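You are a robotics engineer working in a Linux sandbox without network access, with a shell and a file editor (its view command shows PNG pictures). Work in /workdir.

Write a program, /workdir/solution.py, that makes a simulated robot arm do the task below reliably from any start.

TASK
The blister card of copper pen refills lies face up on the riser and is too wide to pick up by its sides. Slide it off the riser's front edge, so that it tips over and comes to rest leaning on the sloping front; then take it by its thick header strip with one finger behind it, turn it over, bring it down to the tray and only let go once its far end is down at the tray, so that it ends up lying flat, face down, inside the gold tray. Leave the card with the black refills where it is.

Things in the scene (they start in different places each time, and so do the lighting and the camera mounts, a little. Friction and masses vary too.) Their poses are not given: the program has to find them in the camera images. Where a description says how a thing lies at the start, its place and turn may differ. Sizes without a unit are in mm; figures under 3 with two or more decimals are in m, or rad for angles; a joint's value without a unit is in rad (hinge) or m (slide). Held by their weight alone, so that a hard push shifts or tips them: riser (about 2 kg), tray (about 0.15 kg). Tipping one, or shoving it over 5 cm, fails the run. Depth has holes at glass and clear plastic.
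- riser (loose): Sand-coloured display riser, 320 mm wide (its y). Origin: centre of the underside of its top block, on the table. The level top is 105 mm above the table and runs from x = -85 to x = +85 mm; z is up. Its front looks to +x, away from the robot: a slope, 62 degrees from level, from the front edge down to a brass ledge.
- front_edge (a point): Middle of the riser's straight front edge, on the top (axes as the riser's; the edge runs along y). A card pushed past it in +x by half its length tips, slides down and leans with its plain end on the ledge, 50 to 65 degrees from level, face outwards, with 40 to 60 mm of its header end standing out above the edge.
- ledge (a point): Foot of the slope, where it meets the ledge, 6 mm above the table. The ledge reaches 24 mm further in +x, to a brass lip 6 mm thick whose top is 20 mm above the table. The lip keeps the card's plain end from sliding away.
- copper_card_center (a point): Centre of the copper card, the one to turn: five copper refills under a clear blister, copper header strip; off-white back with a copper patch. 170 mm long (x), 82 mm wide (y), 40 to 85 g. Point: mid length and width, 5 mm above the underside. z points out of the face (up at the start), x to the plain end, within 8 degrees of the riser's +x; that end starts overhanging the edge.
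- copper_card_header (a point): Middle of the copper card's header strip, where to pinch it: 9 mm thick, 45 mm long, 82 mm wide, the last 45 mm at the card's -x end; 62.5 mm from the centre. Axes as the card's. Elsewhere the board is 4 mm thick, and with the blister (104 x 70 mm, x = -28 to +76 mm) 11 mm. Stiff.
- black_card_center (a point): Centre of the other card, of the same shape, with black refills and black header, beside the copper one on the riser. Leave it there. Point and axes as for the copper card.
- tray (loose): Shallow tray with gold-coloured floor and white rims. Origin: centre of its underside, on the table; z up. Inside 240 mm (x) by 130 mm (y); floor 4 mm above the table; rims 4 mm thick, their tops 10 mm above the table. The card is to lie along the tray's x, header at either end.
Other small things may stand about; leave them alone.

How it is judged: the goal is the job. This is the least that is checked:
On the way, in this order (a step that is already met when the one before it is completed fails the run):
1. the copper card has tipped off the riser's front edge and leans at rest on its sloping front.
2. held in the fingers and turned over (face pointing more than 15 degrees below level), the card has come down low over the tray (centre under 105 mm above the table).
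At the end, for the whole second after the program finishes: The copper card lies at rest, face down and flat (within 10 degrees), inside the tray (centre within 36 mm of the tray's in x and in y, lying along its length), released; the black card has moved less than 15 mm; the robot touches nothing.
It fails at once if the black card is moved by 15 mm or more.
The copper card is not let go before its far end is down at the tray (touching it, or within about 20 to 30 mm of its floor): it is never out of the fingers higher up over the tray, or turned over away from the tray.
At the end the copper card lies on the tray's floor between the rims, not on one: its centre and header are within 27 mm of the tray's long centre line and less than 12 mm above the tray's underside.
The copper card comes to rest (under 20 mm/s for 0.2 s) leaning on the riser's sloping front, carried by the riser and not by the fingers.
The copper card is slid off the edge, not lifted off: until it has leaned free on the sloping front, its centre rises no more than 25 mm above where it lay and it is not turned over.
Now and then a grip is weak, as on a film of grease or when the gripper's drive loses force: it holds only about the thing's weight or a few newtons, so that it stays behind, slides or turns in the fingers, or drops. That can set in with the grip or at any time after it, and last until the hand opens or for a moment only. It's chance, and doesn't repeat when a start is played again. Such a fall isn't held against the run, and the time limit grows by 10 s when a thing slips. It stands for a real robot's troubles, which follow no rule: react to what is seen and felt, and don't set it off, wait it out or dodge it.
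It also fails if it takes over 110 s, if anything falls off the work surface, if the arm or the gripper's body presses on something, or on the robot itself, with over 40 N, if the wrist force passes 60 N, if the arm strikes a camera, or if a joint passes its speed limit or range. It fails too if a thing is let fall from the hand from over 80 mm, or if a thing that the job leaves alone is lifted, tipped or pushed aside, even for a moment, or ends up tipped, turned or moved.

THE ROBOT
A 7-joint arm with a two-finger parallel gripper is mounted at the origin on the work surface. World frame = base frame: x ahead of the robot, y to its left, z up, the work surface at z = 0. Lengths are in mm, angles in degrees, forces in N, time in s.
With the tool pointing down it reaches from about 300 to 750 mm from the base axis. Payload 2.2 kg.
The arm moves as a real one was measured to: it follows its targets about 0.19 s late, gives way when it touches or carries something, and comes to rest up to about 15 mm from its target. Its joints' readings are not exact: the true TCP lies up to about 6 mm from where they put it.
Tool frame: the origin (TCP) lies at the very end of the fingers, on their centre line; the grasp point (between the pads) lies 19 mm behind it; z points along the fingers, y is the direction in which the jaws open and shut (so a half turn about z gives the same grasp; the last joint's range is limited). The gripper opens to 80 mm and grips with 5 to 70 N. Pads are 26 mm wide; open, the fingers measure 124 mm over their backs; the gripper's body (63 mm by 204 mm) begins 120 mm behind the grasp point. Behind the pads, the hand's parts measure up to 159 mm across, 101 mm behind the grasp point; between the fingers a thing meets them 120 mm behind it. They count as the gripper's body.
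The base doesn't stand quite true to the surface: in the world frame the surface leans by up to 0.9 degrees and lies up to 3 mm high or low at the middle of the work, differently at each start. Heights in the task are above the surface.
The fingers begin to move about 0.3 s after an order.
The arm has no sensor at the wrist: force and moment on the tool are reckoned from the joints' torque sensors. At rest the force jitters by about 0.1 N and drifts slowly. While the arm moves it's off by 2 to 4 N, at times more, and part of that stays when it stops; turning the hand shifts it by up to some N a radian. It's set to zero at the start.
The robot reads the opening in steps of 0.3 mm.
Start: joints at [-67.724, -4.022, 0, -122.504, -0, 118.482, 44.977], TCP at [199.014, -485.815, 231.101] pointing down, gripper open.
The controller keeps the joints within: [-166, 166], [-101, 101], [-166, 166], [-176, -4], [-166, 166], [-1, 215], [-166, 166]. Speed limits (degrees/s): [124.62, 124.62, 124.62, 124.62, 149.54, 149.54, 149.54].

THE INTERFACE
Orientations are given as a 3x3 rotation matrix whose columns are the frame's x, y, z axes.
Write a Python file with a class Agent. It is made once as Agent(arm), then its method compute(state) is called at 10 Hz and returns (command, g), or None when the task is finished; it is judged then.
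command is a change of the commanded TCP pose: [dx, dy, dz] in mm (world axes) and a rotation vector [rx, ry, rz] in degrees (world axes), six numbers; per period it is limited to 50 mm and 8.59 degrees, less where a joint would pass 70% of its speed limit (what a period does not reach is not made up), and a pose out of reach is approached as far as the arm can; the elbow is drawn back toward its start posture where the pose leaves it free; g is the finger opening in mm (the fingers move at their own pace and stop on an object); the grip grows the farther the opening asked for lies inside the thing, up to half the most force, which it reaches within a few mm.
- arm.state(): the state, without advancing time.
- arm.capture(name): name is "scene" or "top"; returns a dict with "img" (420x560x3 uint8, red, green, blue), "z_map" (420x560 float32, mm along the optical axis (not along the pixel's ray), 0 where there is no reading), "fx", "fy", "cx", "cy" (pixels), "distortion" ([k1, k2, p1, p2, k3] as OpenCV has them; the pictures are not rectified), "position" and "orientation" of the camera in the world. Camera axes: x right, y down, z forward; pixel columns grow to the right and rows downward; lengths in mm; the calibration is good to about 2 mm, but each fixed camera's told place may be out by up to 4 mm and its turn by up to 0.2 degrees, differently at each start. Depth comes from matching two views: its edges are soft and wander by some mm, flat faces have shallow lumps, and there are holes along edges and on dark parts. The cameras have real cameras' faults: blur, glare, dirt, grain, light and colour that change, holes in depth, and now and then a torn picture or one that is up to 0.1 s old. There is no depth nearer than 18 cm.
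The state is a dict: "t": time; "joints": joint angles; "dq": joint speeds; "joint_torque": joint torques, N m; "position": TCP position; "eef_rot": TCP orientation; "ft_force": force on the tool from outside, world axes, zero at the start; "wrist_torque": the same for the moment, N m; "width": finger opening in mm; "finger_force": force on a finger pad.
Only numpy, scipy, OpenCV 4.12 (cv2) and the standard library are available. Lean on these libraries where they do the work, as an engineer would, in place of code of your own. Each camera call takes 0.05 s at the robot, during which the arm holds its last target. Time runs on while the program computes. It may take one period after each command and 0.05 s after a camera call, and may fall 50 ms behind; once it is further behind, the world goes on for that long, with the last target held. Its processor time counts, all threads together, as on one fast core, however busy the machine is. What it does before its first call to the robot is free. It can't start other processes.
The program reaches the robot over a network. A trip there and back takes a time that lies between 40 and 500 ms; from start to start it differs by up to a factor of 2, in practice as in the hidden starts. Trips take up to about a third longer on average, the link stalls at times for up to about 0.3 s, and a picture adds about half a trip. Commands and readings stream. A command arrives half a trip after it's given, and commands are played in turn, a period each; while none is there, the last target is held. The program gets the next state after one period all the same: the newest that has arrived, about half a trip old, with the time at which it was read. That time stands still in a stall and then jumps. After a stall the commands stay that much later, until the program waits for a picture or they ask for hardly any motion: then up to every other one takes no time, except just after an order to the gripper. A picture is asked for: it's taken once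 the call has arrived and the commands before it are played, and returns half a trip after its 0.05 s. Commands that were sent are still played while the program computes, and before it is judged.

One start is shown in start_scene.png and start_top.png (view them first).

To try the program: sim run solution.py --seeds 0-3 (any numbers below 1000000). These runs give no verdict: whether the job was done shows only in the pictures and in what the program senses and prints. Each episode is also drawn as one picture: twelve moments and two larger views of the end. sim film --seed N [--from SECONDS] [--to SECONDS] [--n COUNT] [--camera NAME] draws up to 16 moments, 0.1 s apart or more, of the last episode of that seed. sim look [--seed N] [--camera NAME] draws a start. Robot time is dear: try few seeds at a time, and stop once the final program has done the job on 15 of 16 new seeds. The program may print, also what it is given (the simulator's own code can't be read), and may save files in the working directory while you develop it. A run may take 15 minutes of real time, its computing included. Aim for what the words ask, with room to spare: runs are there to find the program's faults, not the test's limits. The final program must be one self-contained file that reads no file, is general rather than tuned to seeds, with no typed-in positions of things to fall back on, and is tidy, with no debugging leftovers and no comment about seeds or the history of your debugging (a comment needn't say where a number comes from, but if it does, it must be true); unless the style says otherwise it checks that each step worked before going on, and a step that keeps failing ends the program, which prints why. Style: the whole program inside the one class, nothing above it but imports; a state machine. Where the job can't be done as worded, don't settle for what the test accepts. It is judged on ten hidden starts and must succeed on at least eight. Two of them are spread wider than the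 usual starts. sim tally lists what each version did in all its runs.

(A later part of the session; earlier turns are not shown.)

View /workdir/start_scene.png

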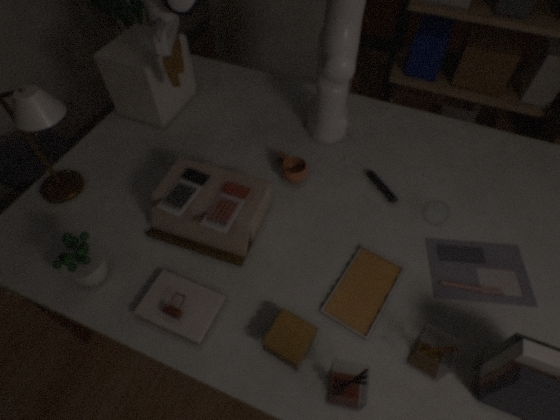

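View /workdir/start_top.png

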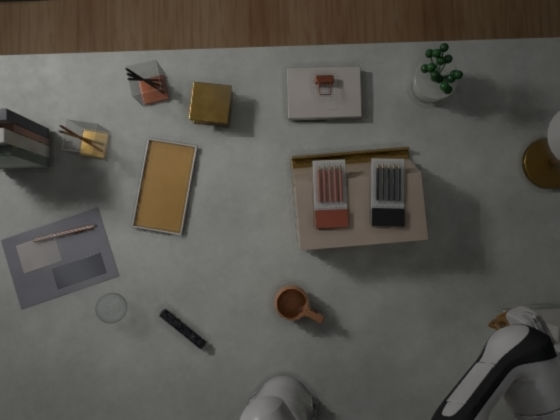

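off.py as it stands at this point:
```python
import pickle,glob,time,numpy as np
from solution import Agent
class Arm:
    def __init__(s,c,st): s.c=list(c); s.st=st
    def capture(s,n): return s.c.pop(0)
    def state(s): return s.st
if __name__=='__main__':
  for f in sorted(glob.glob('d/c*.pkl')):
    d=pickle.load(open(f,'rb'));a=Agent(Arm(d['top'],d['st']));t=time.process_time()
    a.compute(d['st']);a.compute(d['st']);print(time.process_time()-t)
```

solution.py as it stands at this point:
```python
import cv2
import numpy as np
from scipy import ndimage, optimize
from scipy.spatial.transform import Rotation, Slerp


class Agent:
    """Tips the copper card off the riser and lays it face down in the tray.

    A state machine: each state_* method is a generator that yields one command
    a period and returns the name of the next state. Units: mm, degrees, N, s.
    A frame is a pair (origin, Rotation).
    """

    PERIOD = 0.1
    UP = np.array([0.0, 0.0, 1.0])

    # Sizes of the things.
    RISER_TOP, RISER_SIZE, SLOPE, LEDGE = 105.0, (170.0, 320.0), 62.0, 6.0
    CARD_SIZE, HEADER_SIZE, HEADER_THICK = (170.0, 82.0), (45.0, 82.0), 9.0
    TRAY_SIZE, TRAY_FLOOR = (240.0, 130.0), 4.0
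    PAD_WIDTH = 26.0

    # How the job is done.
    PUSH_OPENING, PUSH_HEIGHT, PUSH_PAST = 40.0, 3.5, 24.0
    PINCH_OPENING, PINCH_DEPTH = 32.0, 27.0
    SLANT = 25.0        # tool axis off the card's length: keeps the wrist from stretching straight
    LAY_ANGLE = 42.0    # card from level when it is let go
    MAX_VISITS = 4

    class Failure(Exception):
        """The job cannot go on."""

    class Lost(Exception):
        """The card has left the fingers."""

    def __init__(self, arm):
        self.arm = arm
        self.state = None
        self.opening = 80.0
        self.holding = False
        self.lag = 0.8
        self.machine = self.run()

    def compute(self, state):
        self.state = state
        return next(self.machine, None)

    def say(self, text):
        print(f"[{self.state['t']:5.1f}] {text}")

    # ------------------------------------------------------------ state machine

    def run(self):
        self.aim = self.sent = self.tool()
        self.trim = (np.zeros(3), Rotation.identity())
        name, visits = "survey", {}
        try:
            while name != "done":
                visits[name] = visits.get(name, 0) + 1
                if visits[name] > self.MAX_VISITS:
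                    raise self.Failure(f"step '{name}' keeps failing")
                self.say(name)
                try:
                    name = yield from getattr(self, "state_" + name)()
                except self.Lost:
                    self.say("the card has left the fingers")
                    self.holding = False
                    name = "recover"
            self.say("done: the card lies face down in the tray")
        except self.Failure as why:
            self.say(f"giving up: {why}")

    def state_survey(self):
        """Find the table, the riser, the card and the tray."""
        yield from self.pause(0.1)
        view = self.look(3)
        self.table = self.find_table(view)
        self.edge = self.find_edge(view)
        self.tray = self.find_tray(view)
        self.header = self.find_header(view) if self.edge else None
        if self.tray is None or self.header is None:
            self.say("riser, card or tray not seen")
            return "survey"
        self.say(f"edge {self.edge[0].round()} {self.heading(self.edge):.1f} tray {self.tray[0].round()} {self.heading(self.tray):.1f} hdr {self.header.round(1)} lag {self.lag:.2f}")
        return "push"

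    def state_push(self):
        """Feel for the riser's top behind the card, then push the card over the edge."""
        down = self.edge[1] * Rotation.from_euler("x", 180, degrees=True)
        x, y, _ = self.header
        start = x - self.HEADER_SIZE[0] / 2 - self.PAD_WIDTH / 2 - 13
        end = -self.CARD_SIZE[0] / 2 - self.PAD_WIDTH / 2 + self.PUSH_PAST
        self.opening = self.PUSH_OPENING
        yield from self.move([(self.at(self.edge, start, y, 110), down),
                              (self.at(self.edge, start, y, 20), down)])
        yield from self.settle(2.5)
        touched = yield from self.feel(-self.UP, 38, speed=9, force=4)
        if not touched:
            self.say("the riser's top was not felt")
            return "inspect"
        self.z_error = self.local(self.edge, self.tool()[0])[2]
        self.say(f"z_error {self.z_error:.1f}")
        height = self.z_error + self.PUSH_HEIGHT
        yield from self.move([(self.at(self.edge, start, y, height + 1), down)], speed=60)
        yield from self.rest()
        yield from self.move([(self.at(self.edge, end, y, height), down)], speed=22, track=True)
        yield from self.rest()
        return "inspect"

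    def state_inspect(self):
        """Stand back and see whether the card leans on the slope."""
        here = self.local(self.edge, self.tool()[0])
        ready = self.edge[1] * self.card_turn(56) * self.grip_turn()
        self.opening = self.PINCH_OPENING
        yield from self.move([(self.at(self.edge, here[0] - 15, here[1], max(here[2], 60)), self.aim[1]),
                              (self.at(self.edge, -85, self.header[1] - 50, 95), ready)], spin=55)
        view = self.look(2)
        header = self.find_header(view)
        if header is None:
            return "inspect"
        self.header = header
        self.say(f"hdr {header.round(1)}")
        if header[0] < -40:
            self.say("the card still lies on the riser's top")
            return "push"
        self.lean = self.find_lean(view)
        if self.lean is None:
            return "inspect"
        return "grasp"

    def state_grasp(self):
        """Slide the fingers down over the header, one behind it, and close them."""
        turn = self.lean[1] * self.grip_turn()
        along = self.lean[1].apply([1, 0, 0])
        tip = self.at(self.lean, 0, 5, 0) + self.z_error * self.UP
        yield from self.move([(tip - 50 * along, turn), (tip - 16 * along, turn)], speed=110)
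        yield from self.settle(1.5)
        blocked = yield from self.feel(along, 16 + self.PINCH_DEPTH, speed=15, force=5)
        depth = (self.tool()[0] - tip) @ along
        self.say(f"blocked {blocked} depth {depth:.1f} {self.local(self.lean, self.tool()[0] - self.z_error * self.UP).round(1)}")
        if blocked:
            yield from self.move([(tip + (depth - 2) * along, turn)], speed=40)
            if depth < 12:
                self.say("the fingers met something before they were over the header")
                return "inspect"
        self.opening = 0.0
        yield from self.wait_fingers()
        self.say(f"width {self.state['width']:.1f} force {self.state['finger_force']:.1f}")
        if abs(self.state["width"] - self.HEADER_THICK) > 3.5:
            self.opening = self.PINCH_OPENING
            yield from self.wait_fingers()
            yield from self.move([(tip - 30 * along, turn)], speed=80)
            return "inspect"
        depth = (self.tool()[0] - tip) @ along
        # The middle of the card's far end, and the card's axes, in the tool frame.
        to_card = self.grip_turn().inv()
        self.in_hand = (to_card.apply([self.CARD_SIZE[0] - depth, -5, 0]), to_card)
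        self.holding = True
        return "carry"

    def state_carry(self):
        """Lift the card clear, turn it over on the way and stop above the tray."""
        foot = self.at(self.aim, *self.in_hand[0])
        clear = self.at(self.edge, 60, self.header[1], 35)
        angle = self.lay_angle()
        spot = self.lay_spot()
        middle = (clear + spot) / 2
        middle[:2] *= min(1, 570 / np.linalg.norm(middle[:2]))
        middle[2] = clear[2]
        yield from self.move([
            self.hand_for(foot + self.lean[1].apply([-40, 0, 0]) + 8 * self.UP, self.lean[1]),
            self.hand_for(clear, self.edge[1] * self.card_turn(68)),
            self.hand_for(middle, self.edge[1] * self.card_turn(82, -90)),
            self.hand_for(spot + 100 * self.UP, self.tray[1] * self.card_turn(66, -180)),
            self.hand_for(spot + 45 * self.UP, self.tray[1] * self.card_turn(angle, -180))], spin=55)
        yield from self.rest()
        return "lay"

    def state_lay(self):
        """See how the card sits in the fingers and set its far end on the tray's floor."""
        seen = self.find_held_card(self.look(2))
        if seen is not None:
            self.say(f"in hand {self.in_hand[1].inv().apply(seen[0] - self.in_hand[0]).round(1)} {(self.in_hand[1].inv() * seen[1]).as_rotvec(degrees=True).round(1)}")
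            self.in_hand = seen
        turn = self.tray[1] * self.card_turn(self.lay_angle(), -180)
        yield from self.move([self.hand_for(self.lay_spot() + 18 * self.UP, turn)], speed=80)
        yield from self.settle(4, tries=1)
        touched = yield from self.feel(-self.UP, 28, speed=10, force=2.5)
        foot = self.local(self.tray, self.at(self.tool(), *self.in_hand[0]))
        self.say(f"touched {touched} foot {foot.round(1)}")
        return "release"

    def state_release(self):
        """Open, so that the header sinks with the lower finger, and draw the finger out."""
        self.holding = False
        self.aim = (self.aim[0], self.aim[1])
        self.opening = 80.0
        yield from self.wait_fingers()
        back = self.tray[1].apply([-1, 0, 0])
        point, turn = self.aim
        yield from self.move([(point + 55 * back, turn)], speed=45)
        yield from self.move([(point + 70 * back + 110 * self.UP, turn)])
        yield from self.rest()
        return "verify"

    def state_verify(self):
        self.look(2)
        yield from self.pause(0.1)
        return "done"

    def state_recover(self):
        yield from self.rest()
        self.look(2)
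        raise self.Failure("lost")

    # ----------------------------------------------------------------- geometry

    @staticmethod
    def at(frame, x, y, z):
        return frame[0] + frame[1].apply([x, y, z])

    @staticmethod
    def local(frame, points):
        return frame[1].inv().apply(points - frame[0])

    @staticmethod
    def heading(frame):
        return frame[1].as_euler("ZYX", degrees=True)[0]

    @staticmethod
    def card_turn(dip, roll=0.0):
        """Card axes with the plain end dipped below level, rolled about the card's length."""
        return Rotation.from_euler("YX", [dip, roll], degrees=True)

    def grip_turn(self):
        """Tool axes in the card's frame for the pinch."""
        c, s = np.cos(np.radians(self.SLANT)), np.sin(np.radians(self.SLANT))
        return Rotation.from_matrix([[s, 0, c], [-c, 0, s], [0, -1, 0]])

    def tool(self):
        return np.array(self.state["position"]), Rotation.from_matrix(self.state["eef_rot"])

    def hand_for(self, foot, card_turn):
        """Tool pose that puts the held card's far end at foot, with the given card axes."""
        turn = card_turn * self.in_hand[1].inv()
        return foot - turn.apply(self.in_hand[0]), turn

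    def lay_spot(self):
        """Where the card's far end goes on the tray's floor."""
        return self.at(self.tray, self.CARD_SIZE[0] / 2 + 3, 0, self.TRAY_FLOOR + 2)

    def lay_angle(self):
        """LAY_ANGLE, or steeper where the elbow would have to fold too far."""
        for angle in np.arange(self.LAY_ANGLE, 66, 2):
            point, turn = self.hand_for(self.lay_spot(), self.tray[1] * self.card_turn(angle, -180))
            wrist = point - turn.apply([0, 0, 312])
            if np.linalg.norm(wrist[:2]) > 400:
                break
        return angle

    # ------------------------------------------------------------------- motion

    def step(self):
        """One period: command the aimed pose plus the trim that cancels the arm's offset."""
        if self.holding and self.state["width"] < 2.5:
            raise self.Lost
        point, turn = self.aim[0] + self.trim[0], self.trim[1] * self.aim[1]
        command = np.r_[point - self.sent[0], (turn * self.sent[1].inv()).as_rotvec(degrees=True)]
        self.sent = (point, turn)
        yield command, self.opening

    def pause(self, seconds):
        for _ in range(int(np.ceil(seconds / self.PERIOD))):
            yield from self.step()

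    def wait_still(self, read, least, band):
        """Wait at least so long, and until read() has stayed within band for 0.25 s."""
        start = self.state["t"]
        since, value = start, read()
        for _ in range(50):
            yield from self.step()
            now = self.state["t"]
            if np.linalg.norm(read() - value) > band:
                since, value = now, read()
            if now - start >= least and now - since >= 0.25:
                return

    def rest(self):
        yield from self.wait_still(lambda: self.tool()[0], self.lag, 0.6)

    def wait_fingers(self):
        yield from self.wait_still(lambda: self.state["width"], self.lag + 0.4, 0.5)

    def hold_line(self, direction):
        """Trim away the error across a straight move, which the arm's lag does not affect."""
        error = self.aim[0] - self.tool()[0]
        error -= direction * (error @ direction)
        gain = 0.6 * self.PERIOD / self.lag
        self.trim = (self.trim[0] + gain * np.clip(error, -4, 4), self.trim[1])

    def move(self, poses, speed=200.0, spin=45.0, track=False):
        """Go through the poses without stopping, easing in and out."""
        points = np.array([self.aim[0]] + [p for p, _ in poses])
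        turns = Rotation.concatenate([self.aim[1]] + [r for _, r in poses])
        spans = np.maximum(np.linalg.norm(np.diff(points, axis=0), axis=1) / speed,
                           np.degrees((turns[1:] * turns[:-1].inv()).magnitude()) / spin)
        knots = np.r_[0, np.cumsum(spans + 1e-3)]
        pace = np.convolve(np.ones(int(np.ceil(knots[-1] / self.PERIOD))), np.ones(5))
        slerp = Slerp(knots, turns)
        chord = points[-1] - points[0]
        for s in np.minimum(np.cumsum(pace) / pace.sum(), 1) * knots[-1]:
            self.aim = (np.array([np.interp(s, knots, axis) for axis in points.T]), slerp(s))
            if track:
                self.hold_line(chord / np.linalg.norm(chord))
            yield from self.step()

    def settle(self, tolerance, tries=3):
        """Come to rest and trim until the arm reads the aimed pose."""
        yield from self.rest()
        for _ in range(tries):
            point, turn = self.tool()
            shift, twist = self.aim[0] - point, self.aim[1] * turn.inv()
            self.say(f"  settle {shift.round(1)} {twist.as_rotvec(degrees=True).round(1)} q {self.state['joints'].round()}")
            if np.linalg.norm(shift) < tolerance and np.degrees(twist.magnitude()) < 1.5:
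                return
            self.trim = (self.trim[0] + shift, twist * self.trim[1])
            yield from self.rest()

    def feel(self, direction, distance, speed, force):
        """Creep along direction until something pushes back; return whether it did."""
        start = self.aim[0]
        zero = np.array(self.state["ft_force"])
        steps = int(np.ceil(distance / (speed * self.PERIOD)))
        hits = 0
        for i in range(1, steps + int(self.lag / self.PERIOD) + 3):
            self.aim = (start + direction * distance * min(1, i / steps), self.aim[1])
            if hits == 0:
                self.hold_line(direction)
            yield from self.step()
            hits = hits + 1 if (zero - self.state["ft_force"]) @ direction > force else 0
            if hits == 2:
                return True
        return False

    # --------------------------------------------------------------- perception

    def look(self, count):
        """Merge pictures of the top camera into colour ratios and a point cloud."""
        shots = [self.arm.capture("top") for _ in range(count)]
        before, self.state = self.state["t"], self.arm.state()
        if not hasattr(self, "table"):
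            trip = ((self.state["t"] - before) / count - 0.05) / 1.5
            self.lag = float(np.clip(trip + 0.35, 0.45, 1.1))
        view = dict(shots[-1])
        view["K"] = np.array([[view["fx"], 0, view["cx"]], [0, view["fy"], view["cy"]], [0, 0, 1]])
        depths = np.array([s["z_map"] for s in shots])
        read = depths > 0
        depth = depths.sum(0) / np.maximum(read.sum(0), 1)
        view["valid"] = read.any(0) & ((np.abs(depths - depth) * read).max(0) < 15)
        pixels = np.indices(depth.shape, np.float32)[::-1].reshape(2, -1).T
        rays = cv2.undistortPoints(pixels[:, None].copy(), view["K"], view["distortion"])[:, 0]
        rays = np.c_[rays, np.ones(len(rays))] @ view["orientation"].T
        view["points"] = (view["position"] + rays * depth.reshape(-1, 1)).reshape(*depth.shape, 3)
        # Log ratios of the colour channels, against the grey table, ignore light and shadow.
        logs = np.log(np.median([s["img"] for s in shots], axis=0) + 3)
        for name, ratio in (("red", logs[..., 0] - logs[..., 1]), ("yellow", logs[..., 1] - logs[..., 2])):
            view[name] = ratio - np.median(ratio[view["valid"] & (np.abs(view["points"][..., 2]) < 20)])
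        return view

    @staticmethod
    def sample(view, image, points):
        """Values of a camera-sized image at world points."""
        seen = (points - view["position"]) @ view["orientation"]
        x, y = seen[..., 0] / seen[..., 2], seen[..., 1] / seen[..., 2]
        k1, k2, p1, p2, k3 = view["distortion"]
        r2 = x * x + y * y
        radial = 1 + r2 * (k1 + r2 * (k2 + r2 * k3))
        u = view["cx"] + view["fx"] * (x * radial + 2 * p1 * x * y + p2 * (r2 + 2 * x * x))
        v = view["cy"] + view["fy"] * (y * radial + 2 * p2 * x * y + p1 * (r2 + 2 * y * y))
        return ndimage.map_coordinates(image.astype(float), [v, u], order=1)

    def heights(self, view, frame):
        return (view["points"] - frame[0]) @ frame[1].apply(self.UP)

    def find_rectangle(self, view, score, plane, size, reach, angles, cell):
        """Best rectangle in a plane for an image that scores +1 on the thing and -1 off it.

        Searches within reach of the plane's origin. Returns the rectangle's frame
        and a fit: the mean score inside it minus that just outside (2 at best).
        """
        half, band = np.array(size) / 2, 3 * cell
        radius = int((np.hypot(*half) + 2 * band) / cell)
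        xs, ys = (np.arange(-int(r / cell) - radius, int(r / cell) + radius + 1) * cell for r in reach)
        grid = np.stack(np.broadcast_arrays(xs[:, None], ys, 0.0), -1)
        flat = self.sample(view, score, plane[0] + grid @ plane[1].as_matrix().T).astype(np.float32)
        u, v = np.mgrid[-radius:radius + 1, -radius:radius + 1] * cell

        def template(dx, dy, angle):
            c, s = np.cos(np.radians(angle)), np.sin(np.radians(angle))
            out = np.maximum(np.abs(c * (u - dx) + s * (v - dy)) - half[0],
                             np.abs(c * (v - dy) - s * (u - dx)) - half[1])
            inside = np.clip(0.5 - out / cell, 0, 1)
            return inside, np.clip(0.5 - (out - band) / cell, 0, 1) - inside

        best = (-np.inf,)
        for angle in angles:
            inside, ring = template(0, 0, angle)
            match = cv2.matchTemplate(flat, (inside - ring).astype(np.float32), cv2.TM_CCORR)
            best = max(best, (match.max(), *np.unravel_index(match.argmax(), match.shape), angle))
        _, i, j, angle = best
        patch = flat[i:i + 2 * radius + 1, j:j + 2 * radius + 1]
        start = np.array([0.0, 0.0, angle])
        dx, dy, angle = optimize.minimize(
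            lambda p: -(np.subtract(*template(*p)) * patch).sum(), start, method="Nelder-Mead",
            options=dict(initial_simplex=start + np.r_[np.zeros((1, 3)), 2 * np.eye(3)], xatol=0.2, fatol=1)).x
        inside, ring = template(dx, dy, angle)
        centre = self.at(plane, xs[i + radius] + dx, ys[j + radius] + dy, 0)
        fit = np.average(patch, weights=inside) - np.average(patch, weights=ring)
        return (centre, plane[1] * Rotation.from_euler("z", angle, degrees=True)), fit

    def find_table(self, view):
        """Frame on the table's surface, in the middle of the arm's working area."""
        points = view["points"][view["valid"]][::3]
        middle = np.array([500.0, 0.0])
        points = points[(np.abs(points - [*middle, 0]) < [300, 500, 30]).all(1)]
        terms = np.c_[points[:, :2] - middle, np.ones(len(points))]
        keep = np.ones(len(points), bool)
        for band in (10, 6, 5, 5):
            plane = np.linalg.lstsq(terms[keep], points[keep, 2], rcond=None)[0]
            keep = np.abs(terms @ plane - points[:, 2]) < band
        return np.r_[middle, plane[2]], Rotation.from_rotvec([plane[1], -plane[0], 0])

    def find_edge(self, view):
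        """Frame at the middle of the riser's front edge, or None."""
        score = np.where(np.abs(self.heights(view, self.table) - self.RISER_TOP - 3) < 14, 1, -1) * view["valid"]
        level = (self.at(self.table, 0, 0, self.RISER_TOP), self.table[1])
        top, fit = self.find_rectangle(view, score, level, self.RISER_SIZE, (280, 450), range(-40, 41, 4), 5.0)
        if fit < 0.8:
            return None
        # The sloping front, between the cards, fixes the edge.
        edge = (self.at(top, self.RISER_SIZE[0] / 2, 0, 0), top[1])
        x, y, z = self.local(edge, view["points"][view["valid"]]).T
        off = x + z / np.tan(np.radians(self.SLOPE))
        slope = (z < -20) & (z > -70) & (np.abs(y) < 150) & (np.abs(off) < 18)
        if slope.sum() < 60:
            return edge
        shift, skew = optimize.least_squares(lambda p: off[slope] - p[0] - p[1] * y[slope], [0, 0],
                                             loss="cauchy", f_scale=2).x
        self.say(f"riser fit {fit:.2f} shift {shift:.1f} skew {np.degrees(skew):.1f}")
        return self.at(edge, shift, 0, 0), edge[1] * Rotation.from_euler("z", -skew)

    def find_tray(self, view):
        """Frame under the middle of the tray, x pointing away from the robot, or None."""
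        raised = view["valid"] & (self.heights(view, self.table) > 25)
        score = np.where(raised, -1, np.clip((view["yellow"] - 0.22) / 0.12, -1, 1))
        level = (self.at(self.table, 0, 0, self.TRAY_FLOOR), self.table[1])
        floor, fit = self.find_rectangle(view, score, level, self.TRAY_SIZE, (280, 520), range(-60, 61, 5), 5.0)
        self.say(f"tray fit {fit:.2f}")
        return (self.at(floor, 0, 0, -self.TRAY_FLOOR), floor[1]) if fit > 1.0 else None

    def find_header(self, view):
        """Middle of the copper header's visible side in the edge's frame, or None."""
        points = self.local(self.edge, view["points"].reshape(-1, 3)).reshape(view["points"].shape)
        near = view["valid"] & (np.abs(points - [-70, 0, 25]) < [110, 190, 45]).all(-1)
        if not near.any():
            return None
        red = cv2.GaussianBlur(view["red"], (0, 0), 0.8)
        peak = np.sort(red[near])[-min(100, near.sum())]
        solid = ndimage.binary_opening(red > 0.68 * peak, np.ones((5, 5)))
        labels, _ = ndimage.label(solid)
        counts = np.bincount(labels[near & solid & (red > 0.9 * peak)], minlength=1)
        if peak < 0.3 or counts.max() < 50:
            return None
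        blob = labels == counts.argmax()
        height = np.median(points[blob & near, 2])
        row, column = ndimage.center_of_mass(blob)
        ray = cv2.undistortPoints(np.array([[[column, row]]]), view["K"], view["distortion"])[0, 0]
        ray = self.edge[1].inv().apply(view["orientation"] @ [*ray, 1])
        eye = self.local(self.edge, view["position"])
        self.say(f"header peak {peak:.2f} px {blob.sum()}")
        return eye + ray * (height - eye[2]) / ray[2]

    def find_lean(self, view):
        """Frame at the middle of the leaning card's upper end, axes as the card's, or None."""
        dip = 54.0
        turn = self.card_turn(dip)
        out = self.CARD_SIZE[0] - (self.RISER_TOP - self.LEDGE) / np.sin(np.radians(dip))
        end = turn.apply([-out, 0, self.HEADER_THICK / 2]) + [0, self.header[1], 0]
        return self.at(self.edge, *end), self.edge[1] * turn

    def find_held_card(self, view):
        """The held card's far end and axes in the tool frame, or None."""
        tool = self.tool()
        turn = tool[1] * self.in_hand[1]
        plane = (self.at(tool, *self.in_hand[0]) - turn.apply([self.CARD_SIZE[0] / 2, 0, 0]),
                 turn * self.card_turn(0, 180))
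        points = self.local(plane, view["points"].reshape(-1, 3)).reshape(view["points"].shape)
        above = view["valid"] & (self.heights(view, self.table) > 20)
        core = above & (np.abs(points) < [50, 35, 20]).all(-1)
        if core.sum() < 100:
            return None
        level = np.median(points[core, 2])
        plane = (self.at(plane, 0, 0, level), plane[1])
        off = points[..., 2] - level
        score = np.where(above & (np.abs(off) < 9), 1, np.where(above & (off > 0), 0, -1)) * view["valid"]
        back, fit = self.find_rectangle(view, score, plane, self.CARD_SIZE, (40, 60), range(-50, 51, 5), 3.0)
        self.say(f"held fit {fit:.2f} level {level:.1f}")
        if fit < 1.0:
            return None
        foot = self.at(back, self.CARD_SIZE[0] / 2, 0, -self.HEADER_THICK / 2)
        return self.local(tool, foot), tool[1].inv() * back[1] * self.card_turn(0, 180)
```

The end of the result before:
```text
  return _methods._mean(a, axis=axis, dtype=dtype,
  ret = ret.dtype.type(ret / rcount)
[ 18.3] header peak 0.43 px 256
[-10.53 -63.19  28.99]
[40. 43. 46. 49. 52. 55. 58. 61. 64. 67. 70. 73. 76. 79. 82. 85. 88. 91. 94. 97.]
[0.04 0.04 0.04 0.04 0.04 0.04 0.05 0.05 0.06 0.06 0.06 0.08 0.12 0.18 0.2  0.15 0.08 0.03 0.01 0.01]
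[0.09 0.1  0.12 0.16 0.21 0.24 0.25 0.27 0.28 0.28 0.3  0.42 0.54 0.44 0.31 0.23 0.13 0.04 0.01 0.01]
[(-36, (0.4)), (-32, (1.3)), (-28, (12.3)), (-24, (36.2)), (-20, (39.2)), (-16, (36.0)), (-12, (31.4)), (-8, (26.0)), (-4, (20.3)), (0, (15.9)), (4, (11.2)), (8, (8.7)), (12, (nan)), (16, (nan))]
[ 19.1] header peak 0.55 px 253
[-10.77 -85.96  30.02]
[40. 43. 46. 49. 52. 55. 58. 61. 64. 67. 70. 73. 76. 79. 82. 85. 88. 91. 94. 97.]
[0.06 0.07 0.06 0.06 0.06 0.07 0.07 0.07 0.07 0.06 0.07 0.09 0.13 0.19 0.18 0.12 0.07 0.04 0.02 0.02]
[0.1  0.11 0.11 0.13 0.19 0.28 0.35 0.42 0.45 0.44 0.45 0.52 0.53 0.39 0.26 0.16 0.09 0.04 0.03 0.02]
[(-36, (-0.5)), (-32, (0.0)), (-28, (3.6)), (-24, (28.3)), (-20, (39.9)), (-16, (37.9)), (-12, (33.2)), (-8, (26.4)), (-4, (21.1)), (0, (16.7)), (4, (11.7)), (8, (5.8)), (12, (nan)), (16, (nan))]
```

```bash
cd /workdir; cat > ed.py <<'E'
import re
def load(): return open('solution.py').read()
def rep(s,a,b):
    assert s.count(a)==1,(s.count(a),a)
    return s.replace(a,b)
def method(s,name,new):
    m=re.search(r'    def %s\(.*?(?=\n    def |\n    @|\n    # ---|\Z)'%name,s,re.S)
    assert m,name
    return s[:m.start()]+new.strip('\n')+'\n'+s[m.end():]
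def save(s): open('solution.py','w').write(s)
E
python3 - <<'E'
from ed import *
s=load()
s=rep(s,"40.0, 3.5, 24.0","40.0, 2.5, 24.0")
s=rep(s,"32.0, 27.0","34.0, 30.0")
s=rep(s,"""name, visits = "survey", {}""","""name, self.visits = "survey", {}""")
s=rep(s,"""                visits[name] = visits.get(name, 0) + 1
                if visits[name] >""","""                self.visits[name] = self.visits.get(name, 0) + 1
                if self.visits[name] >""")
s=rep(s,"+ self.PUSH_PAST\n","+ self.PUSH_PAST + 5 * (self.visits[\"push\"] - 1)\n")
s=rep(s,"yield from self.settle(2.5)","yield from self.settle(4)")
s=rep(s,"38, speed=9, force=4)","38, speed=10, force=4)")
s=rep(s,"""height + 1), down)], speed=60)
        yield from self.rest()
""","""height), down)], speed=60)
""")
s=method(s,'state_inspect','''
    def state_inspect(self):
        """Stand back and see whether the card leans on the slope."""
        here = self.local(self.edge, self.tool()[0])
        self.opening = self.PINCH_OPENING + 10 * self.misses
        yield from self.move([(self.at(self.edge, here[0] - 15, here[1], max(here[2], 65)), self.aim[1]),
                              self.stand_back()], spin=55)
        yield from self.pause(0.3)
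        view = self.look(2)
        header = self.find_header(view)
        if header is None:
            if self.find_card_in_tray(view) is not None:
                return "verify"
            self.say("the card is neither on the riser nor face down in the tray")
            return "inspect"
        self.header = header
        self.say(f"hdr {header.round(1)}")
        if header[2] < self.HEADER_THICK + 5:
            self.say("the card lies on the riser's top")
            return "push"
        self.lean = self.lean_frame()
        return "grasp"
''')
s=rep(s,"        self.holding = False\n        self.lag","        self.holding = False\n        self.misses = 0\n        self.lag")
s=method(s,'state_grasp','''
    def state_grasp(self):
        """Slide the fingers down over the header, one behind it, and close them."""
        turn = self.lean[1] * self.grip_turn()
        along = self.lean[1].apply([1, 0, 0])
        side = self.PINCH_DEPTH / 2 * np.tan(np.radians(self.SLANT))  # centres the pads on the card
        tip = self.at(self.lean, 0, side, 0) + self.z_error * self.UP
        yield from self.move([(tip - 50 * along, turn), (tip - 16 * along, turn)], speed=110)
        yield from self.settle(2)
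        blocked = yield from self.feel(along, 16 + self.PINCH_DEPTH, speed=17, force=5)
        depth = (self.tool()[0] - tip) @ along
        self.say(f"blocked {blocked} depth {depth:.1f} {self.local(self.lean, self.tool()[0] - self.z_error * self.UP).round(1)}")
        if blocked:
            yield from self.move([(tip + (depth - 1) * along, turn)], speed=60)
        if depth > 12:
            self.opening = 0.0
            yield from self.wait_fingers()
            self.say(f"width {self.state['width']:.1f} force {self.state['finger_force']:.1f}")
            if abs(self.state["width"] - self.HEADER_THICK) < 4:
                depth = (self.tool()[0] - tip) @ along
                to_card = self.grip_turn().inv()
                self.in_hand = (to_card.apply([self.CARD_SIZE[0] - depth, -side, 0]), to_card)
                self.holding = True
                return "carry"
        self.say("the fingers did not get the header between them")
        self.misses += 1
        self.opening = self.PINCH_OPENING
        yield from self.wait_fingers()
        yield from self.move([(tip - 30 * along, turn)], speed=80)
        yield from self.rest()
        return "inspect"
''')
s=method(s,'state_carry','''
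    def state_carry(self):
        """Lift the card clear, turn it over on the way and stop above the tray."""
        foot = self.at(self.aim, *self.in_hand[0])
        clear = self.at(self.edge, 60, self.header[1], 35)
        spot = self.lay_spot()
        middle = (clear + spot) / 2
        middle[:2] *= min(1, 570 / np.linalg.norm(middle[:2]))
        middle[2] = clear[2]
        self.halfway = self.hand_for(middle, self.edge[1] * self.card_turn(82, -90))
        yield from self.move([
            self.hand_for(foot + self.lean[1].apply([-40, 0, 0]) + 8 * self.UP, self.lean[1]),
            self.hand_for(clear, self.edge[1] * self.card_turn(68)),
            self.halfway,
            self.hand_for(self.at(self.tray, 35, 0, 105), self.tray[1] * self.card_turn(62, -180)),
            self.lay_pose(55)], spin=55)
        yield from self.rest()
        return "lay"
''')
s=method(s,'state_lay','''
    def state_lay(self):
        """See how the card sits in the fingers and set its far end on the tray's floor."""
        self.check_hold()
        yield from self.move([self.lay_pose(22)], speed=80)
        yield from self.settle(4, tries=1)
        touched = yield from self.feel(-self.UP, 24, speed=12, force=2.5)
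        self.check_hold()
        foot = self.at(self.tool(), *self.in_hand[0]), self.tool()[1] * self.in_hand[1]
        x, y, z = self.local(self.tray, foot[0]) - self.local(self.tray, self.lay_spot())
        skew = np.degrees(np.arcsin(np.abs((self.tray[1].inv() * foot[1]).apply([1, 0, 0])[1])))
        self.say(f"touched {touched} foot {x:.1f} {y:.1f} {z:.1f} skew {skew:.1f}")
        if abs(x) < 20 and abs(y) < 12 and z < 10 and skew < 6:
            return "release"
        self.say("the card's far end is not yet in its place")
        yield from self.move([(self.aim[0] + 35 * self.UP, self.aim[1])], speed=80)
        yield from self.rest()
        return "lay"

    def check_hold(self):
        """Update from a picture where the card sits in the fingers."""
        seen = self.find_held_card(self.look(2))
        if seen is not None:
            self.say(f"in hand {self.in_hand[1].inv().apply(seen[0] - self.in_hand[0]).round(1)} {(self.in_hand[1].inv() * seen[1]).as_rotvec(degrees=True).round(1)}")
            self.in_hand = seen
''')
s=rep(s,"        self.aim = (self.aim[0], self.aim[1])\n","")
s=rep(s,"""        yield from self.move([(point + 55 * back, turn)], speed=45)
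        yield from self.move([(point + 70 * back + 110 * self.UP, turn)])
""","""        yield from self.move([(point + 55 * back, turn)], speed=45)
        yield from self.move([(point + 70 * back + 130 * self.UP, turn)])
""")
s=method(s,'state_verify','''
    def state_verify(self):
        """See that the card lies face down between the tray's rims."""
        yield from self.rest()
        card = self.find_card_in_tray(self.look(2))
        if card is None:
            self.say("the card is not seen face down in the tray")
            return "verify"
        self.say(f"card {self.local(self.tray, card[0]).round(1)} {self.heading(card) - self.heading(self.tray):.1f}")
        return "done"
''')
s=rep(s,"""130 * self.UP, turn)])
        yield from self.rest()
""","""130 * self.UP, turn)])
""")
s=method(s,'state_recover','''
    def state_recover(self):
        """Go back, high up and the way the hand came, to look for the card."""
        point, turn = self.aim
        poses = [(np.r_[point[:2], max(point[2], self.edge[0][2] + 110)], turn)]
        if (turn * self.stand_back()[1].inv()).magnitude() > np.radians(100):
            poses.append(self.halfway)
        yield from self.move(poses + [self.stand_back()], spin=55)
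        yield from self.rest()
        return "inspect"
''')
s=method(s,'lay_angle','''
    def lay_pose(self, short):
        """Tool pose with the card face down, so far short of its spot along its own length.

        The card is at LAY_ANGLE, or steeper where the elbow would have to fold too far.
        """
        for angle in np.arange(self.LAY_ANGLE, 66, 2):
            card = self.tray[1] * self.card_turn(angle, -180)
            point, turn = self.hand_for(self.lay_spot(), card)
            if np.linalg.norm((point - turn.apply([0, 0, self.WRIST_TO_TCP]))[:2]) > 400:
                break
        return point - card.apply([short, 0, 0]), turn

    def stand_back(self):
        """Tool pose, ready for the pinch, from which the hand hides neither riser nor tray."""
        return (self.at(self.edge, -85, self.header[1] - 50, 95),
                self.edge[1] * self.card_turn(56) * self.grip_turn())

    def lean_frame(self):
        """Frame at the middle of the leaning card's upper end, with the card's axes."""
        seen = 18.0  # from above, the middle of the copper shows this far from the card's end
        dips = np.radians(np.arange(45, self.SLOPE + 1))
        standing_out = self.CARD_SIZE[0] - (self.RISER_TOP - self.LEDGE) / np.sin(dips)
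        heights = (standing_out - seen) * np.sin(dips) + self.HEADER_THICK * np.cos(dips)
        turn = self.card_turn(np.degrees(np.interp(self.header[2], heights, dips)))
        end = self.header - turn.apply([seen, 0, self.HEADER_THICK / 2])
        return self.at(self.edge, *end), self.edge[1] * turn
''')
s=rep(s,"self.CARD_SIZE[0] / 2 + 3, 0","self.CARD_SIZE[0] / 2, 0")
s=rep(s,"    PAD_WIDTH = 26.0\n","    PAD_WIDTH, WRIST_TO_TCP = 26.0, 312.0\n")
s=method(s,'hold_line','''
    def hold_line(self, direction):
        """Trim away the error across a straight move, which the arm's lag does not affect."""
        if np.abs(self.state["dq"]).max() < 0.5:
            return  # the joints still stick, and the trim would wind up
        error = self.aim[0] - self.tool()[0]
        error -= direction * (error @ direction)
        gain = 0.6 * self.PERIOD / self.lag
        self.trim = (self.trim[0] + gain * np.clip(error, -4, 4), self.trim[1])
''')
s=rep(s,"""        for _ in range(50):
            yield from self.step()""","""        for periods in range(1, 50):
            yield from self.step()""")
s=rep(s,"if now - start >= least and","if min(now - start, periods * self.PERIOD) >= least and")
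s=method(s,'find_lean','''
    def find_card_in_tray(self, view):
        """Frame of the card if it lies at the tray with its back up, or None."""
        level = (self.at(self.tray, 0, 0, self.TRAY_FLOOR + 10), self.tray[1])
        raised = view["valid"] & (self.heights(view, self.tray) > 40)
        score = np.where(raised, 0, -self.gold(view))
        card, fit = self.find_rectangle(view, score, level, self.CARD_SIZE, (50, 35), range(-40, 41, 5), 3.0)
        spots = np.mgrid[-80:81:4, -12:13:4, 0:1].reshape(3, -1).T
        copper = self.sample(view, view["red"] - view["yellow"] / 2, card[0] + card[1].apply(spots)) > 0.15
        ends = np.abs(spots[:, 0]) > 60
        self.say(f"tray card fit {fit:.2f} copper {copper[~ends].mean():.2f} {copper[ends].mean():.2f}")
        return card if fit > 0.8 and copper[~ends].mean() > 0.15 and copper[ends].mean() < 0.2 else None

    @staticmethod
    def gold(view):
        """+1 where the picture has the colour of the tray's floor, -1 where it has not."""
        return np.clip((view["yellow"] - np.maximum(0.22, view["red"])) / 0.1, -1, 1)
''')
s=rep(s,"""        score = np.where(above & (np.abs(off) < 9), 1, np.where(above & (off > 0), 0, -1)) * view["valid"]
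""","""        hidden = view["valid"] & (off > 9) & (self.heights(view, self.table) > 35)
        in_plane = np.where(np.abs(off) < 9, 1, -1) * view["valid"]
        score = np.where(hidden, 0, np.minimum(in_plane, -self.gold(view)))
""")
save(s)
E
cat solution.py hook.py > dev.py; cat > t2.py <<'E'
import pickle,sys,numpy as np
from off import *
from scipy.spatial.transform import Rotation
for f in sys.argv[1:]:
    d=pickle.load(open(f,'rb'));C=d['caps']
    a=Agent(Arm([c[2] for c in C[5:]],C[6][1]));a.state=C[6][1];a.table,a.edge,a.tray=d['table'],d['edge'],d['tray']
    t=a.grip_turn().inv();a.in_hand=(t.apply([143,-5,0]),t);a.check_hold()
    c=a.find_card_in_tray(a.look(2));print(a.local(a.tray,c[0]),a.heading(c)-a.heading(a.tray))
E
python3 t2.py d/r_561_181.pkl d/r_576_211.pkl
```

```text
[ 35.0] held fit 1.51 level 0.5
[ 35.0] in hand [ 1.1 -1.8  4. ] [-0.  0. -1.]
[ 35.0] tray card fit 1.14 copper 0.40 0.00
[ 7.48143385  0.87448877 14.        ] -2.5491559063437172
[ 37.4] held fit 1.34 level -4.3
[ 37.4] in hand [ -8.1 -10.9   8.8] [-0.  -0.   0.7]
[ 37.4] tray card fit 1.44 copper 0.38 0.00
[15.51864269  1.77532022 14.        ] -0.6478249859823322
```

```bash
cd /workdir; sed -i 's/np.maximum(0.22, view\["red"\])) \/ 0.1/np.maximum(0.2, 0.8 * view["red"])) \/ 0.08/' solution.py; cat solution.py hook.py > dev.py; sim run dev.py --seeds 2-9 > o1.txt; grep -v -E "survey|riser fit|tray fit|peak 0|\] (push|inspect|grasp|carry|lay|verify|release)$|printed" o1.txt
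```

```text
seed 2: ran (49.83 s, 1.08 s of it while the program computed)
  peaks (forces smoothed over 0.04 s; joint_speed as a share of its limit): {'wrist_N': 9.1, 'joint_speed': 0.68}
    [  1.1] edge [ 611. -117.  106.] -6.3 tray [595. 219.   4.] 18.6 hdr [-107.3  -60.7    8.7] lag 0.57
    [  5.4]   settle [ 0.6 -3.9  0.1] [-1.  -0.6  0.8] q [ -31.   -4.   11. -139.    3.  135.   30.]
    [  8.6] z_error 0.6
    [ 18.0] hdr [-11.4 -44.6  31.1]
    [ 21.0]   settle [9.4 0.  1.7] [-0.5 -1.4 -0.6] q [ -28.    2.    0. -136.   65.  139.   55.]
    [ 22.0]   settle [ 0.2 -0.2 -0.3] [-0.1  0.   0. ] q [ -28.    3.    1. -135.   67.  141.   54.]
    [ 25.5] blocked False depth 29.9 [29.9  7.3  0.2]
    [ 26.8] width 7.2 force 34.9
    [ 34.4] held fit 1.54 level 2.7
    [ 34.4] in hand [3.6 1.  1.8] [-0.  -0.   1.5]
    [ 36.4]   settle [-6.5 13.1 -8.5] [ 2.2 -1.1  1.7] q [  21.    5.    6. -141. -104.  147.   68.]
    [ 41.4] held fit 1.55 level 6.0
    [ 41.4] in hand [ 0.6 -0.2 -1.5] [-0.  -0.  -1.2]
    [ 41.4] touched False foot -13.3 3.3 -1.9 skew 2.0
    [ 48.2] tray card fit 1.56 copper 0.40 0.00
    [ 48.2] card [-13.6  -0.2  14. ] 2.4
    [ 48.2] done: the card lies face down in the tray
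    /workdir/d/r_611_117.pkl
seed 3: ran (49.38 s, 1.05 s of it while the program computed)
  peaks (forces smoothed over 0.04 s; joint_speed as a share of its limit): {'wrist_N': 8.3, 'joint_speed': 0.44}
    [  1.2] edge [ 609. -147.  101.] -1.5 tray [517. 318.  -4.] -8.6 hdr [-89.5 -76.    8.4] lag 0.59
    [  5.1]   settle [ 0.1 -4.2  0.6] [-1.1 -0.5  0.9] q [ -36.    3.   11. -132.    1.  135.   21.]
    [  6.0]   settle [-2.2  0.5  0.1] [-0.2  0.   0.2] q [ -33.    3.    8. -132.    0.  136.   21.]
    [  8.8] z_error 5.1
    [ 17.4] hdr [ -4.8 -69.3  29. ]
    [ 20.4]   settle [ 9.  -2.   2.2] [ 0.8 -1.  -1.6] q [ -38.    9.    4. -127.   60.  133.   48.]
    [ 21.6]   settle [ 0.2 -0.7 -0. ] [ 0.  -0.1  0. ] q [ -39.    9.    5. -127.   62.  134.   48.]
    [ 25.2] blocked False depth 29.7 [29.7  6.7  0.2]
    [ 26.4] width 7.2 force 35.0
    [ 34.7] held fit 1.55 level -2.9
    [ 34.7] in hand [ 3.1 11.6  7.4] [ 0.  -0.   2.6]
    [ 37.4]   settle [-7.5  9.8 -2.4] [-0.1  1.5  2.1] q [  63.   20.   -9. -122.  -61.  118.   73.]
    [ 41.0] held fit 1.56 level 5.4
    [ 41.0] in hand [ 1.3 -1.6 -0.9] [-0.  -0.  -0.8]
    [ 41.0] touched True foot -15.5 1.2 0.3 skew 1.0
    [ 47.7] tray card fit 1.21 copper 0.39 0.00
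    [ 47.7] card [-17.7   0.7  14. ] -0.2
    [ 47.7] done: the card lies face down in the tray
    /workdir/d/r_609_147.pkl
seed 4: ran (51.08 s, 0.94 s of it while the program computed)
  peaks (forces smoothed over 0.04 s; joint_speed as a share of its limit): {'wrist_N': 10.18, 'joint_speed': 0.68}
    [  1.5] edge [ 595. -245.  106.] -7.7 tray [615. 204.  -1.] 18.5 hdr [-92.4 -66.4   8.5] lag 0.65
    [  5.4]   settle [-0.5 -4.6  0.2] [-1.2 -0.3  0.8] q [ -42.    5.    9. -127.   -1.  131.   21.]
    [  6.5]   settle [-1.9  0.6  0. ] [-0.1  0.   0.3] q [ -39.    5.    6. -127.   -1.  132.   21.]
    [  9.6] z_error 5.0
    [ 18.8] hdr [-10.7 -51.6  27.7]
    [ 21.5]   settle [ 9.3 -2.5  2.2] [ 0.7 -1.3 -1.5] q [ -47.   10.    5. -125.   57.  132.   50.]
    [ 22.6]   settle [-0.5 -1.5 -0.2] [ 0.1 -0.1 -0. ] q [ -47.   10.    6. -124.   60.  133.   50.]
    [ 26.2] blocked False depth 29.3 [29.3  6.6  0.8]
    [ 27.5] width 7.2 force 35.0
    [ 35.3] held fit 1.53 level -5.6
    [ 35.3] in hand [-2.5  2.7 10.1] [-0.   0.   0.1]
    [ 37.6]   settle [-5.1 11.6 -7.7] [ 1.4 -1.7  1.2] q [  19.    8.    5. -136. -102.  148.   64.]
    [ 42.4] held fit 1.59 level 5.8
    [ 42.4] in hand [ 3.4  0.5 -1.3] [-0.  0. -0.]
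    [ 42.4] touched True foot -9.4 -0.5 -0.8 skew 0.0
    [ 49.5] tray card fit 1.54 copper 0.35 0.00
    [ 49.5] card [-8.8 -0.6 14. ] 0.2
    [ 49.5] done: the card lies face down in the tray
    /workdir/d/r_595_245.pkl
seed 5: ran (52.6 s, 0.89 s of it while the program computed)
  peaks (forces smoothed over 0.04 s; joint_speed as a share of its limit): {'wrist_N': 8.93, 'joint_speed': 0.51}
    [  1.2] edge [ 534. -260.  101.] -4.5 tray [677. 247.   3.] -4.5 hdr [-113.8   76.7    9.1] lag 0.59
    [  6.4]   settle [ 0.2 -3.7 -1.3] [-1.1 -0.3  0.3] q [ -31.  -13.    6. -150.    4.  135.   22.]
    [  9.4] z_error 1.9
    [ 19.0] hdr [-11.9  88.2  25.9]
    [ 21.6]   settle [ 8.9 -1.3  0.9] [-0.7 -1.2 -0.6] q [ -30.   -4.   -4. -145.   68.  135.   43.]
    [ 22.9]   settle [ 0.  -0.2 -0.3] [-0.  0.  0.] q [ -30.   -4.   -3. -144.   70.  137.   42.]
    [ 26.4] blocked False depth 28.3 [28.3  7.6  1.7]
    [ 27.6] width 7.8 force 35.0
    [ 37.1] held fit 1.39 level -0.7
    [ 37.1] in hand [-1.6  4.   5.2] [ 0.  -0.   1.6]
    [ 39.4]   settle [-2.9 13.4 -1. ] [1.4 0.6 0.7] q [  47.   25.  -14. -114.  -71.  134.   61.]
    [ 43.8] held fit 1.27 level 4.1
    [ 43.8] in hand [ 9.4 -0.4  0.4] [-0.  -0.  -0.2]
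    [ 43.8] touched True foot -8.9 0.1 -8.4 skew 0.1
    [ 50.9] tray card fit 1.04 copper 0.36 0.00
    [ 50.9] card [-11.4   0.7  14. ] 0.2
    [ 50.9] done: the card lies face down in the tray
    /workdir/d/r_534_260.pkl
seed 6: ran (51.94 s, 1.21 s of it while the program computed)
  peaks (forces smoothed over 0.04 s; joint_speed as a share of its limit): {'wrist_N': 8.54, 'joint_speed': 0.65}
    [  1.3] edge [ 526. -119.  109.] -2.3 tray [681. 180.   2.] -17.9 hdr [-88.5  76.   10.2] lag 0.60
    [  6.5]   settle [ 1.4 -2.6 -2.1] [-1.  -0.6 -0.5] q [ -16.  -18.   11. -153.    6.  134.   37.]
    [  9.5] z_error 0.8
    [ 17.9] hdr [-9.6 89.  24.7]
    [ 21.0]   settle [ 5.9 -1.8  2.3] [-0.5 -1.  -0.6] q [  -2.  -15.  -11. -157.   79.  150.   46.]
    [ 22.3]   settle [ 0.2 -0.5 -0.3] [-0.2  0.  -0. ] q [  -4.  -15.   -9. -156.   82.  150.   44.]
    [ 25.9] blocked False depth 27.6 [27.6  6.4  2.1]
    [ 27.3] width 7.8 force 34.9
    [ 35.9] held fit 1.46 level -2.9
    [ 35.9] in hand [-2.5  6.4  7.4] [-0.  -0.  -0.2]
    [ 38.2]   settle [-3.3  8.4 -2.4] [0.7 1.6 1. ] q [  47.   30.  -15. -106.  -59.  123.   60.]
    [ 42.5] held fit 1.49 level 5.5
    [ 42.5] in hand [ 1.7  2.8 -1. ] [ 0.  -0.   2.3]
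    [ 42.5] touched True foot -14.5 -3.2 -3.7 skew 2.4
    [ 50.2] tray card fit 1.70 copper 0.41 0.00
    [ 50.2] card [-12.6   3.5  14. ] -3.5
    [ 50.2] done: the card lies face down in the tray
    /workdir/d/r_526_119.pkl
seed 7: ran (49.08 s, 1.01 s of it while the program computed)
  peaks (forces smoothed over 0.04 s; joint_speed as a share of its limit): {'wrist_N': 6.16, 'joint_speed': 0.64}
    [  1.3] edge [ 508. -194.  105.] -4.3 tray [521. 318.   6.] 20.1 hdr [-94.  -78.7   9. ] lag 0.60
    [  5.1]   settle [ 1.7 -1.2 -0.1] [-0.3 -0.8  0.5] q [ -43.   -9.    7. -145.    2.  136.   12.]
    [  7.8] z_error 2.2
    [ 16.9] hdr [-11.  -69.6  28. ]
    [ 19.3]   settle [ 8.4 -2.1  1.6] [-0.7 -1.3 -0.6] q [ -47.    1.   -1. -138.   58.  126.   42.]
    [ 20.3]   settle [-0.4 -0.4 -1.2] [ 0.   0.1 -0. ] q [ -47.    1.   -0. -138.   60.  127.   41.]
    [ 23.8] blocked False depth 29.6 [29.6  7.7  0.4]
    [ 25.1] width 7.2 force 34.9
    [ 32.7] held fit 1.55 level -1.7
    [ 32.7] in hand [-2.5  4.4  6.2] [-0.   0.   0.6]
    [ 34.8]   settle [-3.5 14.8 -1. ] [ 1.6 -0.1  1.2] q [  37.    6.    8. -141.  -93.  137.   70.]
    [ 39.8] held fit 1.52 level 5.9
    [ 39.8] in hand [-1.9 -1.4 -1.4] [-0.  -0.  -0.8]
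    [ 39.8] touched False foot -13.9 0.9 1.8 skew 0.3
    [ 47.4] tray card fit 1.49 copper 0.41 0.00
    [ 47.4] card [-14.6   2.9  14. ] -0.5
    [ 47.4] done: the card lies face down in the tray
    /workdir/d/r_508_194.pkl
seed 8: ran (55.81 s, 0.96 s of it while the program computed)
  peaks (forces smoothed over 0.04 s; joint_speed as a share of its limit): {'wrist_N': 9.12, 'joint_speed': 0.6}
    [  1.8] edge [583. -57. 107.] 5.1 tray [501. 278.   3.] -9.9 hdr [-90.6  71.5   8.7] lag 0.71
    [  7.2]   settle [ 1.7 -2.5 -1.3] [-1.1 -0.7 -0.5] q [ -12.  -10.   13. -146.    5.  134.   36.]
    [ 10.5] z_error -0.4
    [ 19.6] header peak 1.03 px 235
    [ 19.6] hdr [-9.1 86.  27.3]
    [ 23.1]   settle [ 6.8 -0.4  1.8] [-0.4 -1.2 -0.7] q [  -1.   -7.   -6. -148.   76.  147.   50.]
    [ 24.4]   settle [ 0.3 -0.5 -0.3] [-0.1 -0.   0. ] q [  -1.   -7.   -5. -148.   78.  148.   48.]
    [ 28.1] blocked False depth 28.9 [28.9  6.7  0.5]
    [ 29.5] width 7.5 force 35.0
    [ 39.7] held fit 1.49 level 2.6
    [ 39.7] in hand [-2.8  5.5  1.9] [-0.  0.  0.]
    [ 42.2]   settle [-3.5 11.1 -2.3] [0.6 0.7 1.4] q [  61.   16.   -8. -126.  -59.  116.   71.]
    [ 46.8] held fit 1.58 level 5.6
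    [ 46.8] in hand [ 0.5  0.5 -1.1] [-0. -0.  0.]
    [ 46.8] touched True foot -14.6 -0.5 -1.3 skew 0.0
    [ 54.1] tray card fit 1.71 copper 0.42 0.00
    [ 54.1] card [-7.   3.2 14. ] -3.2
    [ 54.1] done: the card lies face down in the tray
    /workdir/d/r_583_57.pkl
seed 9: ran (54.13 s, 0.93 s of it while the program computed)
  peaks (forces smoothed over 0.04 s; joint_speed as a share of its limit): {'wrist_N': 9.09, 'joint_speed': 0.48}
    [  1.7] edge [ 576. -142.  107.] 4.7 tray [460. 384.   1.] -7.4 hdr [-95.   66.4   7. ] lag 0.70
    [  6.4]   settle [ 1.  -3.6 -0.6] [-1.  -0.6  0.4] q [ -23.  -10.   12. -145.    4.  134.   26.]
    [  9.7] z_error -0.4
    [ 19.0] hdr [-10.   73.9  28.3]
    [ 21.6]   settle [8.6 1.4 1.5] [-0.4 -1.3 -0.6] q [ -17.   -4.   -4. -144.   65.  138.   49.]
    [ 22.9]   settle [ 0.2 -0.2 -0.3] [-0.  0.  0.] q [ -17.   -4.   -3. -143.   68.  139.   48.]
    [ 26.6] blocked False depth 29.8 [29.8  7.2  0.3]
    [ 28.1] width 7.2 force 35.0
    [ 36.4] held fit 1.26 level 6.6
    [ 36.4] in hand [ 1.   1.2 -2.1] [-0.   0.   1.6]
    [ 39.2]   settle [-11.    6.8  -3.7] [0.5 1.8 1.2] q [  73.   23.  -10. -116.  -53.  112.   71.]
    [ 44.9] held fit 1.51 level 5.1
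    [ 44.9] in hand [ 3.6  2.4 -0.6] [-0.  -0.  -0.1]
    [ 44.9] touched False foot -12.9 -2.3 -4.3 skew 0.4
    [ 52.5] tray card fit 1.36 copper 0.37 0.00
    [ 52.5] card [-14.6  -1.2  14. ] 0.3
    [ 52.5] done: the card lies face down in the tray
    /workdir/d/r_576_142.pkl
seed 2 drawn, picture: /workdir/pics/film_19_2.png
seed 3 drawn, picture: /workdir/pics/film_19_3.png
seed 4 drawn, picture: /workdir/pics/film_19_4.png
seed 5 drawn, picture: /workdir/pics/film_19_5.png
seed 6 drawn, picture: /workdir/pics/film_19_6.png
seed 7 drawn, picture: /workdir/pics/film_19_7.png
seed 8 drawn, picture: /workdir/pics/film_19_8.png
seed 9 drawn, picture: /workdir/pics/film_19_9.png
8 run
```

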